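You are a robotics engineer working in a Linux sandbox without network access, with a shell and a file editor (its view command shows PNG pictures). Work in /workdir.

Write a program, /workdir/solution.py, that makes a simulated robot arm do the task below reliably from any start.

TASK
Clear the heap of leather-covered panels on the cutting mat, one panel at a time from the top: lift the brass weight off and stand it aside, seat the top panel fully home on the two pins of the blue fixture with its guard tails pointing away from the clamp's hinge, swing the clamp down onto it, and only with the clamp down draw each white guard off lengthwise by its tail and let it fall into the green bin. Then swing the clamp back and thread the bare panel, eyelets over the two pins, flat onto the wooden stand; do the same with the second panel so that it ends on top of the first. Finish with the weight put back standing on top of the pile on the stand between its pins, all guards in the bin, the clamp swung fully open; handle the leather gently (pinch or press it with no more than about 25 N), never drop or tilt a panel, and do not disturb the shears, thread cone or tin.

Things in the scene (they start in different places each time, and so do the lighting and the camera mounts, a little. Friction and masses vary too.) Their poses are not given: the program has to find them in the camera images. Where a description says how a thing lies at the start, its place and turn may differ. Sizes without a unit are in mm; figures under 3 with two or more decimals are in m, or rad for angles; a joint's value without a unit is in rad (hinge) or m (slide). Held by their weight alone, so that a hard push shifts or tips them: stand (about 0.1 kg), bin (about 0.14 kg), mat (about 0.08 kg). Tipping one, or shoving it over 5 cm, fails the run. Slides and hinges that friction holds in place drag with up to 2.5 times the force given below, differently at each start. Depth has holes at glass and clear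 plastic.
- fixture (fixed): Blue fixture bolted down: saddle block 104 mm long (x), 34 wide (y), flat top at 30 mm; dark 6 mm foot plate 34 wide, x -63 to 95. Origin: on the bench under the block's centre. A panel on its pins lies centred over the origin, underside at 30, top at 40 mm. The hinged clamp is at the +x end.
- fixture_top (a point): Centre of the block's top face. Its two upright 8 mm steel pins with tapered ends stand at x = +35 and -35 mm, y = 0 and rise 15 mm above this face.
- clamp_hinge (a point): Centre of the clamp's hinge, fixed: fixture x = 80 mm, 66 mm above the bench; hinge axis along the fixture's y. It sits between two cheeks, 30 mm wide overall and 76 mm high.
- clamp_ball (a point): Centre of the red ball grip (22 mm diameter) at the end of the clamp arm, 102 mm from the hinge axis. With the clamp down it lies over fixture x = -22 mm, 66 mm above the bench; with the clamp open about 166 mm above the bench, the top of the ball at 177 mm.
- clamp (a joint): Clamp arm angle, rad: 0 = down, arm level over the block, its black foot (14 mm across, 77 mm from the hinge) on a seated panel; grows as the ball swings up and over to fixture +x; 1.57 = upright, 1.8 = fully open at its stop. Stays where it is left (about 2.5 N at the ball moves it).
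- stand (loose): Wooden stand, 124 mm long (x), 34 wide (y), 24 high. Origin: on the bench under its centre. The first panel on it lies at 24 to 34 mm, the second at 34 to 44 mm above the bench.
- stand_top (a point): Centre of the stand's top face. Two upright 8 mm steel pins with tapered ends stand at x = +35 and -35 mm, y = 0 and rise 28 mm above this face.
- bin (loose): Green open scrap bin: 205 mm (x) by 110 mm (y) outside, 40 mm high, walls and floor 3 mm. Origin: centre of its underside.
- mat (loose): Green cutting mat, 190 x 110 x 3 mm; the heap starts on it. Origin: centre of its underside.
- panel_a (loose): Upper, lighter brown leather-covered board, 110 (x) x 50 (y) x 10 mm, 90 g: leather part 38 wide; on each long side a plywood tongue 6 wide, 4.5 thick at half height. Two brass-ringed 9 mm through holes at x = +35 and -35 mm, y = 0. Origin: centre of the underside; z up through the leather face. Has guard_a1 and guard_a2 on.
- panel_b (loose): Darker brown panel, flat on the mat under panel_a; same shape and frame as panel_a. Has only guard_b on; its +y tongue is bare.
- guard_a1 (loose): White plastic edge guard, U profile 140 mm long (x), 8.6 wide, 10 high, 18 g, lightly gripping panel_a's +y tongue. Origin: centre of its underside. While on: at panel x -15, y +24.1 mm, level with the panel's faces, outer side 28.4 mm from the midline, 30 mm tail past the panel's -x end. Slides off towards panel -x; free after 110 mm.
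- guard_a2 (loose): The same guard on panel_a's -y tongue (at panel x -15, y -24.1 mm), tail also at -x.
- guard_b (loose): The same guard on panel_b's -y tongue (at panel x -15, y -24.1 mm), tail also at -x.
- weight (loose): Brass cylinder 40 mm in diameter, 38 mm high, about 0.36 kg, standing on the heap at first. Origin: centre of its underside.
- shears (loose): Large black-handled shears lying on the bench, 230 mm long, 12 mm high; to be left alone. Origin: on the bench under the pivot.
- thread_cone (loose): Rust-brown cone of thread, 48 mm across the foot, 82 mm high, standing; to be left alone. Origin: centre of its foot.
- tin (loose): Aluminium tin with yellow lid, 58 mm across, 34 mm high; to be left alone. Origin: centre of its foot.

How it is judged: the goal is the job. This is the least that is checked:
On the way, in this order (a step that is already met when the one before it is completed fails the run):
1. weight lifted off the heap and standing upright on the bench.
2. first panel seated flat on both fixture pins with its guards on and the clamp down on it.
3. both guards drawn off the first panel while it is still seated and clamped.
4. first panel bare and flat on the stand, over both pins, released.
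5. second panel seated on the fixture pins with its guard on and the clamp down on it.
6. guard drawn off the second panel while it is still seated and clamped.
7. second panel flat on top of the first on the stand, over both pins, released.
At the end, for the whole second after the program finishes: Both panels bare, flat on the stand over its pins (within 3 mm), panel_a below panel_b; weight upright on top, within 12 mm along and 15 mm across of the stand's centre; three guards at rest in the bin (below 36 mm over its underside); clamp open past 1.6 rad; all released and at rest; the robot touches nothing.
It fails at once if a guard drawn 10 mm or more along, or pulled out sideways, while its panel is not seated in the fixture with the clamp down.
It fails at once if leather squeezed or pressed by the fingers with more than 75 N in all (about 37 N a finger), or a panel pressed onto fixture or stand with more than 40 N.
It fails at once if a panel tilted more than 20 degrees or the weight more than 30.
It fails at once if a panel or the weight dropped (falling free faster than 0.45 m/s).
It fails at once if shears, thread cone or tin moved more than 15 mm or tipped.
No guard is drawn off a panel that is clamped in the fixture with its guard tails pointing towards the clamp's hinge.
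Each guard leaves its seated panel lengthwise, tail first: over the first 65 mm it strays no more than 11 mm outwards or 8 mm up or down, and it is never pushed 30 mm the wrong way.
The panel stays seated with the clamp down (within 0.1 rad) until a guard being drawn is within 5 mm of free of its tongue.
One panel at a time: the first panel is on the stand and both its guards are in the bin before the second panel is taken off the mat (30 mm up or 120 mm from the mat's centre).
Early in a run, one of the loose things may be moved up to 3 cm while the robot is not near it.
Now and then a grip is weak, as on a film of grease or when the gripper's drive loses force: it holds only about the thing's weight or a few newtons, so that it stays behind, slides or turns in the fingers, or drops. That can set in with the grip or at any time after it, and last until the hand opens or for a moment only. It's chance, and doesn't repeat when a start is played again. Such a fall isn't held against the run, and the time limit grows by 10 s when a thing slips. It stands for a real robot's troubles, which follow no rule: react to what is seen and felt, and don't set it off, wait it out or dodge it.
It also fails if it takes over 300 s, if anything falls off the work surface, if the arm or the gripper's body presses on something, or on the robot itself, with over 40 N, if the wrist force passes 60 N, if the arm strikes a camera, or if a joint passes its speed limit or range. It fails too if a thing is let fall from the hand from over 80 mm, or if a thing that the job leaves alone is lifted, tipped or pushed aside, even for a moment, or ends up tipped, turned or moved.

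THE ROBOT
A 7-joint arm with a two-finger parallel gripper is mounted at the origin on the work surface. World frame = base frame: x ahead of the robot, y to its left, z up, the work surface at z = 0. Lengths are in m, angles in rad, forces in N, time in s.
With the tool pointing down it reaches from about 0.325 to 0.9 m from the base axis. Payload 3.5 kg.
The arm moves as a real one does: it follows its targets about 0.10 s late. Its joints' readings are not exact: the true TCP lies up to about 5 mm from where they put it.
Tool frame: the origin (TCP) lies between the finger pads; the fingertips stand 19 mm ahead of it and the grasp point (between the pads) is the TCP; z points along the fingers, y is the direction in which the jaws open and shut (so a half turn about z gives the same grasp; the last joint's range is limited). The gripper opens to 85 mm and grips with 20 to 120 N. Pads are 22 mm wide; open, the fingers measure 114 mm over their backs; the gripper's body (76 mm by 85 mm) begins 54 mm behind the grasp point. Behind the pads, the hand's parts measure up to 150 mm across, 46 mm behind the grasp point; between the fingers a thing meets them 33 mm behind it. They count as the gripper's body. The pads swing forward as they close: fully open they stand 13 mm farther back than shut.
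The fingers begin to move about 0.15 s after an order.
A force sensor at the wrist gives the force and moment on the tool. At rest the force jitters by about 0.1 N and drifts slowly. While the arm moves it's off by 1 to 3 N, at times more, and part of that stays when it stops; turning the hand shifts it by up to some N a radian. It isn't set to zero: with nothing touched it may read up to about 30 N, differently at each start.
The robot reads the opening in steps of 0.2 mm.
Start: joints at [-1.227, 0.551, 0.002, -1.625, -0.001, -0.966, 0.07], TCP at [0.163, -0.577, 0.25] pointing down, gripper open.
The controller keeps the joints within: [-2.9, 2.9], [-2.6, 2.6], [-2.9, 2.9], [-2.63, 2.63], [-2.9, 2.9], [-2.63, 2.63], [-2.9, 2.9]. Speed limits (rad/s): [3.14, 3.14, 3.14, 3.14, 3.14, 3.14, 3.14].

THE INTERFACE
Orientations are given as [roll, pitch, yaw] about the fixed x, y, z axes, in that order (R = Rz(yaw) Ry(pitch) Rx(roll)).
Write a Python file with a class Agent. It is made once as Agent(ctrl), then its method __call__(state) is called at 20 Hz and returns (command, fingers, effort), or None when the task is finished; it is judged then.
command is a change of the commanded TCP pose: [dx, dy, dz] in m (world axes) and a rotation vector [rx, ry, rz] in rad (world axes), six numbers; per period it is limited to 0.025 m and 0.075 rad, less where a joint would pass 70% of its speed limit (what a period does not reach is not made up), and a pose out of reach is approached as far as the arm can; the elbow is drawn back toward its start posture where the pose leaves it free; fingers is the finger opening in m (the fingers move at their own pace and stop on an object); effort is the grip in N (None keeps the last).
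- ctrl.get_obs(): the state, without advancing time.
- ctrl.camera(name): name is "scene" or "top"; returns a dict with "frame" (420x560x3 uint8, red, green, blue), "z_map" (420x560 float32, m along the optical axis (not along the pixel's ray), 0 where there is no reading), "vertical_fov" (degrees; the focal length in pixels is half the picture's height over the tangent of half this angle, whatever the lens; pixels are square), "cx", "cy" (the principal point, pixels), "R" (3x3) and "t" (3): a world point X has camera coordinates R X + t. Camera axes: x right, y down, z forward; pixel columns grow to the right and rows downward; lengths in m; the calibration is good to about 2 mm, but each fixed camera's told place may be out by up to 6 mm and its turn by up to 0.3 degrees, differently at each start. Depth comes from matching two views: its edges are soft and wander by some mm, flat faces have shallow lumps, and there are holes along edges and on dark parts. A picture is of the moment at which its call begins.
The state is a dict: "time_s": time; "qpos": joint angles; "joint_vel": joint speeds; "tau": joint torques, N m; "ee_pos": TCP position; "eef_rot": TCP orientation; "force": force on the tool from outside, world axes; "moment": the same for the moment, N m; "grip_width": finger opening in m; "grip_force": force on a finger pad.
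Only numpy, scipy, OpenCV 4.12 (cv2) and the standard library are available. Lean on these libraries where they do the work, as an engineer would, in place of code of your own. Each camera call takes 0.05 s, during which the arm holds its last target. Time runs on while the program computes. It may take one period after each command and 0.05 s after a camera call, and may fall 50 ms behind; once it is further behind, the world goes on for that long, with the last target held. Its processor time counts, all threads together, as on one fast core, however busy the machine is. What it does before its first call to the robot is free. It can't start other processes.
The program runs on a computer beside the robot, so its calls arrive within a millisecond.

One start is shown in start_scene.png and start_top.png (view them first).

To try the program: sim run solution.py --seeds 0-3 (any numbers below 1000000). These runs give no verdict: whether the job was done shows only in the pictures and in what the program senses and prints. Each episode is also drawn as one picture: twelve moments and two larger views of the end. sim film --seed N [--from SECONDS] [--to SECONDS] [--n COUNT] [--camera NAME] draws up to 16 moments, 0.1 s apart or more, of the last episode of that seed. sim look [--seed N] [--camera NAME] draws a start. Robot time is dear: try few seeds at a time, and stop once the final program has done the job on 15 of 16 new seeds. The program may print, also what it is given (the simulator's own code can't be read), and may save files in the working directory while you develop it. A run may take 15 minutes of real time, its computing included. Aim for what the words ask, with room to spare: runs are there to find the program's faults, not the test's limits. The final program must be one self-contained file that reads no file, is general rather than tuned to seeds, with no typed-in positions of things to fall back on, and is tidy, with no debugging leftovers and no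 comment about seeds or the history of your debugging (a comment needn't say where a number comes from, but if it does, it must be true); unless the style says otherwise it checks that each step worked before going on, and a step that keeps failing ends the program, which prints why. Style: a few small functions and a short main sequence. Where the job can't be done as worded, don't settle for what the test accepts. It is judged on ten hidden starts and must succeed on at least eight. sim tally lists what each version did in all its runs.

View /workdir/start_scene.png

View /workdir/start_top.png

```bash
cd /workdir; ls -la; sim --help; nproc; python3 -V; python3 -c "import matplotlib"
```

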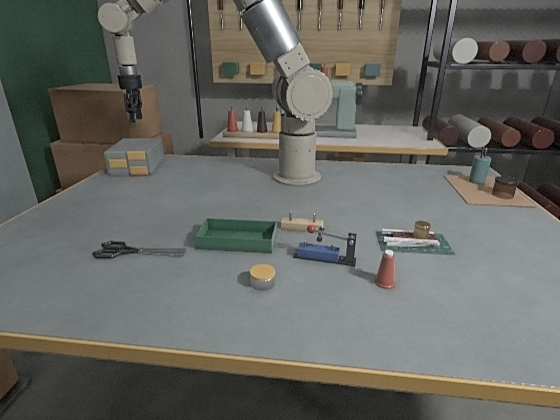

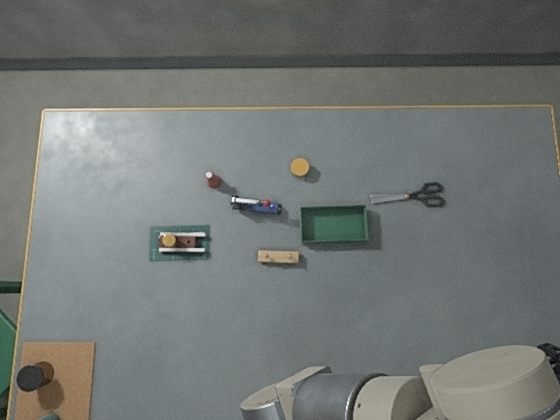

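```text
total 640
drwxr-xr-x  3 agent agent   4096 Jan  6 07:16 .
drwxr-xr-x 23 root  root    4096 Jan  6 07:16 ..
drwxr-xr-x  2 agent agent   4096 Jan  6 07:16 pics
-rw-r--r--  1 agent agent 317923 Jan  1  1970 start_scene.png
-rw-r--r--  1 agent agent 320579 Jan  1  1970 start_top.png
usage: sim [-h] {run,look,film,tally} ...

positional arguments:
  {run,look,film,tally}

options:
  -h, --help            show this help message and exit
4
Python 3.13.15
Traceback (most recent call last):
  File "<string>", line 1, in <module>
    import matplotlib
ModuleNotFoundError: No module named 'matplotlib'
```

```bash
cd /workdir; for c in run look film tally; do sim $c --help; done; ls pics; sim tally; python3 -c "import scipy,numpy,cv2;print(scipy.__version__,numpy.__version__,cv2.__version__)"
```

```text
usage: sim run [-h] [--seeds SEEDS] [--film] program

positional arguments:
  program

options:
  -h, --help     show this help message and exit
  --seeds SEEDS
  --film
usage: sim look [-h] [--seed SEED] [--camera CAMERA]

options:
  -h, --help       show this help message and exit
  --seed SEED
  --camera CAMERA
usage: sim film [-h] [--seed SEED] [--from START] [--to STOP] [--n N]
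                [--camera CAMERA]

options:
  -h, --help       show this help message and exit
  --seed SEED
  --from START
  --to STOP
  --n N
  --camera CAMERA
usage: sim tally [-h] [program]

positional arguments:
  program

options:
  -h, --help  show this help message and exit
no runs yet
1.16.1 2.3.5 4.12.0
```

```bash
cd /workdir; mkdir -p data; cat > grab.py <<'E'
import numpy as np, pickle, glob, time
class Agent:
    def __init__(s, ctrl): s.c=ctrl
    def __call__(s, st):
        d={'st':st}
        for n in ('top','scene'): d[n]=[s.c.camera(n) for _ in range(8)]
        k=len(glob.glob('data/g*.pkl'))
        fn='data/g%d.pkl'%(time.time_ns()//1000%10**10)
        pickle.dump(d,open(fn,'wb')); print(fn,st)
        for n in ('top','scene'):
            c=d[n][0]; print(n,{k:v for k,v in c.items() if k not in('frame','z_map')}, -np.array(c['R']).T@c['t'])
        return None
E
time sim run grab.py --seeds 0-7; ls data pics
```

```text
seed 0: ran (2.1 s)
  peaks (forces smoothed over 0.04 s; joint_speed as a share of its limit): {'wrist_N': 0.16, 'joint_speed': 0.0}
  printed:
    data/g9826619873.pkl {'time_s': 0.0, 'qpos': array([-1.22717306e+00,  5.51422300e-01,  3.27669748e-03, -1.62456596e+00,
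            8.90602173e-05, -9.65528644e-01,  7.03088819e-02]), 'joint_vel': array([-3.65238243e-03, -7.62451328e-04, -2.52798946e-03,  5.78102416e-05,
            3.28350157e-04,  2.19005043e-03,  2.38770161e-04]), 'tau': array([-4.23211762e-03, -6.95638296e+01, -5.73786733e+00,  1.88619024e+01,
           -1.22647509e+00, -5.53346658e-02,  4.29709210e-03]), 'ee_pos': array([ 0.16453683, -0.57709354,  0.25010338]), 'eef_rot': array([-3.13980168e+00,  4.72549065e-05, -1.29439405e+00]), 'force': array([  5.51974688,  10.80195677, -18.10558882]), 'moment': array([ 0.36609901, -0.01463561,  0.10166163]), 'grip_force': 0.0, 'grip_width': 0.08537700000000001}
    top {'vertical_fov': 55.074766199385955, 'cx': 283.8533090141094, 'cy': 210.88445345002233, 'R': array([[-0.00730478, -0.99997176,  0.00176418],
           [-0.98534834,  0.0068973 , -0.17041444],
           [ 0.17039746, -0.00298317, -0.9853709 ]]), 't': array([0.01696105, 0.57315056, 1.16411044])} [0.36651539 0.01648012 1.24472375]
    scene {'vertical_fov': 60.86652488415488, 'cx': 282.5897930129759, 'cy': 207.95408299733572, 'R': array([[-0.09026834,  0.99589155,  0.00718712],
           [ 0.41382082,  0.04407116, -0.90929097],
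           [-0.90587193, -0.07910601, -0.41609888]]), 't': array([ 0.02078233, -0.12506129,  1.49150721])} [1.40474347 0.10280183 0.50674802]
seed 1: ran (2.1 s)
  peaks (forces smoothed over 0.04 s; joint_speed as a share of its limit): {'wrist_N': 0.16, 'joint_speed': 0.0}
  printed:
    data/g9826160416.pkl {'time_s': 0.0, 'qpos': array([-1.22716781e+00,  5.51427109e-01,  3.26937879e-03, -1.62457118e+00,
            9.05426895e-05, -9.65514763e-01,  7.02985090e-02]), 'joint_vel': array([-0.00344034, -0.00022394,  0.00023852,  0.00131225,  0.00051037,
            0.00108938,  0.0006542 ]), 'tau': array([-3.61393857e-03, -6.95592298e+01, -5.73565602e+00,  1.88673780e+01,
           -1.22237761e+00, -5.35680053e-02,  4.22507099e-03]), 'ee_pos': array([ 0.16453641, -0.57709403,  0.25009934]), 'eef_rot': array([-3.13980400e+00,  4.32279960e-05, -1.29438552e+00]), 'force': array([  1.6619122 , -10.16021191,  -4.66505811]), 'moment': array([ 0.02713839, -0.01533255,  0.0327057 ]), 'grip_force': 0.0, 'grip_width': 0.08537700000000001}
    top {'vertical_fov': 55.074766199385955, 'cx': 283.8533090141094, 'cy': 210.88445345002233, 'R': array([[-2.02097298e-02, -9.99790637e-01, -3.20138844e-03],
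           [-9.83857293e-01,  2.04569214e-02, -1.77781722e-01],
           [ 1.77809992e-01, -4.43211205e-04, -9.84064739e-01]]), 't': array([0.03781817, 0.56710307, 1.18436706])} [0.34812049 0.02673399 1.26643549]
    scene {'vertical_fov': 60.86652488415488, 'cx': 282.5897930129759, 'cy': 207.95408299733572, 'R': array([[-0.05581492,  0.99841414,  0.00734135],
           [ 0.38656256,  0.02838843, -0.92182617],
           [-0.92057269, -0.04861376, -0.38753402]]), 't': array([-0.00387168, -0.11330975,  1.48207758])} [1.40794536 0.07913159 0.46993201]
seed 2: ran (2.1 s)
  peaks (forces smoothed over 0.04 s; joint_speed as a share of its limit): {'wrist_N': 0.16, 'joint_speed': 0.0}
  printed:
    data/g9826454746.pkl {'time_s': 0.0, 'qpos': array([-1.22716075e+00,  5.51427289e-01,  3.27275404e-03, -1.62456645e+00,
            8.48330812e-05, -9.65510553e-01,  7.03020065e-02]), 'joint_vel': array([-0.00129842,  0.00035461, -0.0004581 , -0.00099932,  0.00033137,
            0.0003495 ,  0.00020597]), 'tau': array([-4.31510048e-03, -6.95634519e+01, -5.74253084e+00,  1.88618522e+01,
           -1.22521492e+00, -5.50224812e-02, -6.78361259e-04]), 'ee_pos': array([ 0.1645424 , -0.57709702,  0.25010078]), 'eef_rot': array([-3.13980631e+00,  3.42755741e-05, -1.29437585e+00]), 'force': array([ -0.41097169,  -3.98481192, -15.5011056 ]), 'moment': array([ 0.07358283, -0.23442061,  0.05748639]), 'grip_force': 0.0, 'grip_width': 0.08537700000000001}
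    top {'vertical_fov': 55.074766199385955, 'cx': 283.8533090141094, 'cy': 210.88445345002233, 'R': array([[ 0.01198039, -0.99954784,  0.02757862],
           [-0.98476694, -0.0165789 , -0.1730873 ],
           [ 0.17346626, -0.02508486, -0.98452029]]), 't': array([0.0037671 , 0.57502363, 1.19234635])} [0.35938726 0.0432085  1.27331457]
    scene {'vertical_fov': 60.86652488415488, 'cx': 282.5897930129759, 'cy': 207.95408299733572, 'R': array([[-0.10118585,  0.99460985, -0.02264219],
           [ 0.40559046,  0.02045928, -0.91382591],
           [-0.90843701, -0.10164971, -0.40547446]]), 't': array([ 0.04541314, -0.13036334,  1.50366382])} [1.42345316 0.11034578 0.49159612]
seed 3: ran (2.1 s)
  peaks (forces smoothed over 0.04 s; joint_speed as a share of its limit): {'wrist_N': 0.16, 'joint_speed': 0.0}
  printed:
    data/g9826595165.pkl {'time_s': 0.0, 'qpos': array([-1.22716584e+00,  5.51426345e-01,  3.26751245e-03, -1.62456704e+00,
            9.76058295e-05, -9.65517528e-01,  7.03036613e-02]), 'joint_vel': array([-2.05532031e-03,  6.40798072e-04, -1.61324234e-03, -6.61703709e-04,
           -3.71154318e-04, -8.93574790e-04,  1.68707223e-05]), 'tau': array([ 3.54935298e-04, -6.95614876e+01, -5.74012931e+00,  1.88576514e+01,
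           -1.22533451e+00, -5.23526191e-02,  5.18507710e-03]), 'ee_pos': array([ 0.16453862, -0.5770943 ,  0.25010092]), 'eef_rot': array([-3.13979904e+00,  4.14524126e-05, -1.29439431e+00]), 'force': array([ 5.05674652, -0.10126335,  0.3141607 ]), 'moment': array([-0.00534918, -0.06702157,  0.03822357]), 'grip_force': 0.0, 'grip_width': 0.08537700000000001}
    top {'vertical_fov': 55.074766199385955, 'cx': 283.8533090141094, 'cy': 210.88445345002233, 'R': array([[ 0.02319249, -0.99970741, -0.00686977],
           [-0.98927052, -0.02195783, -0.14443579],
           [ 0.14424269,  0.01014589, -0.98949033]]), 't': array([0.02727847, 0.55378157, 1.20448839])} [0.37346848 0.02720972 1.27200289]
    scene {'vertical_fov': 60.86652488415488, 'cx': 282.5897930129759, 'cy': 207.95408299733572, 'R': array([[-0.08716794,  0.99616767, -0.00719141],
           [ 0.40929894,  0.02923169, -0.91193195],
           [-0.90822691, -0.08243467, -0.41027844]]), 't': array([ 0.03445544, -0.13497405,  1.50295863])} [1.42327562 0.09351802 0.49379217]
seed 4: ran (2.1 s)
  peaks (forces smoothed over 0.04 s; joint_speed as a share of its limit): {'wrist_N': 0.16, 'joint_speed': 0.0}
  printed:
    data/g9836370205.pkl {'time_s': 0.0, 'qpos': array([-1.22716657e+00,  5.51427330e-01,  3.27127212e-03, -1.62456284e+00,
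            9.16374027e-05, -9.65517886e-01,  7.02922730e-02]), 'joint_vel': array([-2.62158334e-03, -8.05836403e-04, -1.99278788e-03,  3.99794017e-04,
            1.84983452e-04, -3.01755978e-04,  1.31110579e-05]), 'tau': array([-2.66436830e-03, -6.95671746e+01, -5.74181024e+00,  1.88626957e+01,
           -1.22742703e+00, -4.89668865e-02, -1.79267173e-03]), 'ee_pos': array([ 0.16453965, -0.57709687,  0.25010169]), 'eef_rot': array([-3.13980176e+00,  3.83577274e-05, -1.29437707e+00]), 'force': array([-12.49332161,  -0.97129485,  -3.82136033]), 'moment': array([-0.05185198,  0.34114655,  0.10709622]), 'grip_force': 0.0, 'grip_width': 0.08537700000000001}
    top {'vertical_fov': 55.074766199385955, 'cx': 283.8533090141094, 'cy': 210.88445345002233, 'R': array([[ 0.01309552, -0.99979031, -0.01574285],
           [-0.9833051 , -0.0100187 , -0.18168848],
           [ 0.18149266,  0.01785933, -0.98323011]]), 't': array([0.02976561, 0.57524975, 1.18234861])} [0.35066862 0.01440666 1.26750561]
    scene {'vertical_fov': 60.86652488415488, 'cx': 282.5897930129759, 'cy': 207.95408299733572, 'R': array([[-0.08070547,  0.99668153, -0.01060914],
           [ 0.38479269,  0.02133603, -0.92275639],
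           [-0.9194679 , -0.0785538 , -0.3852377 ]]), 't': array([ 0.00172092, -0.0931911 ,  1.50515998])} [1.41994443 0.11850916 0.49386994]
seed 5: ran (2.1 s)
  peaks (forces smoothed over 0.04 s; joint_speed as a share of its limit): {'wrist_N': 0.16, 'joint_speed': 0.0}
  printed:
    data/g9836945738.pkl {'time_s': 0.0, 'qpos': array([-1.22716544e+00,  5.51421766e-01,  3.26990754e-03, -1.62457505e+00,
            9.26343282e-05, -9.65524480e-01,  7.02906835e-02]), 'joint_vel': array([-2.91356202e-03, -1.44727917e-03, -8.86136587e-04,  3.52057059e-05,
            2.68008657e-04, -1.84013504e-03, -8.27607962e-04]), 'tau': array([-7.45786891e-04, -6.95682918e+01, -5.73759442e+00,  1.88555341e+01,
           -1.22825708e+00, -5.61648438e-02,  6.17421693e-03]), 'ee_pos': array([ 0.16453698, -0.57708893,  0.25010114]), 'eef_rot': array([-3.13980260e+00,  5.15721545e-05, -1.29437605e+00]), 'force': array([  2.55212754, -12.73447331,  -2.46094911]), 'moment': array([-0.85865408, -0.09140685, -0.40801113]), 'grip_force': 0.0, 'grip_width': 0.08537700000000001}
    top {'vertical_fov': 55.074766199385955, 'cx': 283.8533090141094, 'cy': 210.88445345002233, 'R': array([[-0.01600037, -0.9997377 ,  0.01638626],
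           [-0.98609034,  0.0130661 , -0.16569585],
           [ 0.16543828, -0.01880953, -0.98604076]]), 't': array([0.02314255, 0.56253379, 1.17983171])} [0.3598901  0.03797844 1.25619245]
    scene {'vertical_fov': 60.86652488415488, 'cx': 282.5897930129759, 'cy': 207.95408299733572, 'R': array([[-0.09279075,  0.99550865,  0.01877258],
           [ 0.39429359,  0.05405141, -0.9173936 ],
           [-0.91428794, -0.07772373, -0.39753815]]), 't': array([ 0.0321937 , -0.10796691,  1.49364918])} [1.41118338 0.08987864 0.49413002]
seed 6: ran (2.1 s)
  peaks (forces smoothed over 0.04 s; joint_speed as a share of its limit): {'wrist_N': 0.16, 'joint_speed': 0.0}
  printed:
    data/g9837105467.pkl {'time_s': 0.0, 'qpos': array([-1.22717353e+00,  5.51420904e-01,  3.26971799e-03, -1.62456930e+00,
            8.30890364e-05, -9.65511459e-01,  7.02997635e-02]), 'joint_vel': array([-2.10674153e-03, -9.19352393e-04, -1.78981314e-03,  5.07050459e-04,
           -7.60222813e-05, -3.90347559e-04,  1.50432818e-04]), 'tau': array([ 1.23651863e-03, -6.95594682e+01, -5.73767102e+00,  1.88627275e+01,
           -1.23028963e+00, -5.26646650e-02,  1.01355295e-03]), 'ee_pos': array([ 0.16453246, -0.57709837,  0.25010403]), 'eef_rot': array([-3.13980916e+00,  3.14363064e-05, -1.29438798e+00]), 'force': array([-5.71829755, 14.31345107,  1.60930378]), 'moment': array([ 0.4461708 ,  0.22217411, -0.39031315]), 'grip_force': 0.0, 'grip_width': 0.08537700000000001}
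    top {'vertical_fov': 55.074766199385955, 'cx': 283.8533090141094, 'cy': 210.88445345002233, 'R': array([[ 1.03998277e-02, -9.99945204e-01,  1.19671431e-03],
           [-9.87978936e-01, -1.04599582e-02, -1.54234277e-01],
           [ 1.54238343e-01,  4.21681377e-04, -9.88033580e-01]]), 't': array([0.00649791, 0.57634955, 1.18381248])} [0.38676437 0.01202696 1.25853157]
    scene {'vertical_fov': 60.86652488415488, 'cx': 282.5897930129759, 'cy': 207.95408299733572, 'R': array([[-0.07102668,  0.99746566,  0.00417925],
           [ 0.4083791 ,  0.03290159, -0.91221927],
           [-0.9100449 , -0.06308518, -0.40968102]]), 't': array([ 0.00279202, -0.12170695,  1.49089964])} [1.4066865  0.09527309 0.49975818]
seed 7: ran (2.1 s)
  peaks (forces smoothed over 0.04 s; joint_speed as a share of its limit): {'wrist_N': 0.16, 'joint_speed': 0.0}
  printed:
    data/g9837512688.pkl {'time_s': 0.0, 'qpos': array([-1.22717161e+00,  5.51427509e-01,  3.26859982e-03, -1.62457706e+00,
            9.16797079e-05, -9.65522781e-01,  7.02994877e-02]), 'joint_vel': array([-2.13669335e-03, -3.46287339e-05, -1.37121535e-04, -7.73222341e-04,
            1.63188441e-04,  5.56001288e-04, -5.29898438e-04]), 'tau': array([ 5.20629610e-03, -6.95666415e+01, -5.74532126e+00,  1.88669842e+01,
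           -1.22776524e+00, -6.02799617e-02,  4.63517055e-03]), 'ee_pos': array([ 0.16453208, -0.57708912,  0.25009721]), 'eef_rot': array([-3.13980448e+00,  5.75317545e-05, -1.29439159e+00]), 'force': array([  2.99610097, -10.06403186,   1.13736159]), 'moment': array([-0.24289453, -0.07937144, -0.08362339]), 'grip_force': 0.0, 'grip_width': 0.08537700000000001}
    top {'vertical_fov': 55.074766199385955, 'cx': 283.8533090141094, 'cy': 210.88445345002233, 'R': array([[ 0.02856087, -0.99951747, -0.01221087],
           [-0.9825868 , -0.0258292 , -0.18400011],
           [ 0.18359593,  0.01725345, -0.98285037]]), 't': array([0.02320718, 0.57148338, 1.16371552])} [0.34721578 0.01787884 1.24919461]
    scene {'vertical_fov': 60.86652488415488, 'cx': 282.5897930129759, 'cy': 207.95408299733572, 'R': array([[-0.07330858,  0.99699648, -0.02497761],
           [ 0.38893902,  0.00551859, -0.92124697],
           [-0.91834214, -0.07725007, -0.38817539]]), 't': array([ 0.02704028, -0.11191418,  1.47173917])} [1.39707018 0.0873505  0.46886773]
8 run
data:
g9826160416.pkl
g9826454746.pkl
g9826595165.pkl
g9826619873.pkl
g9836370205.pkl
g9836945738.pkl
g9837105467.pkl
g9837512688.pkl

pics:

real	0m21.903s
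user	0m0.021s
sys	0m0.008s
```

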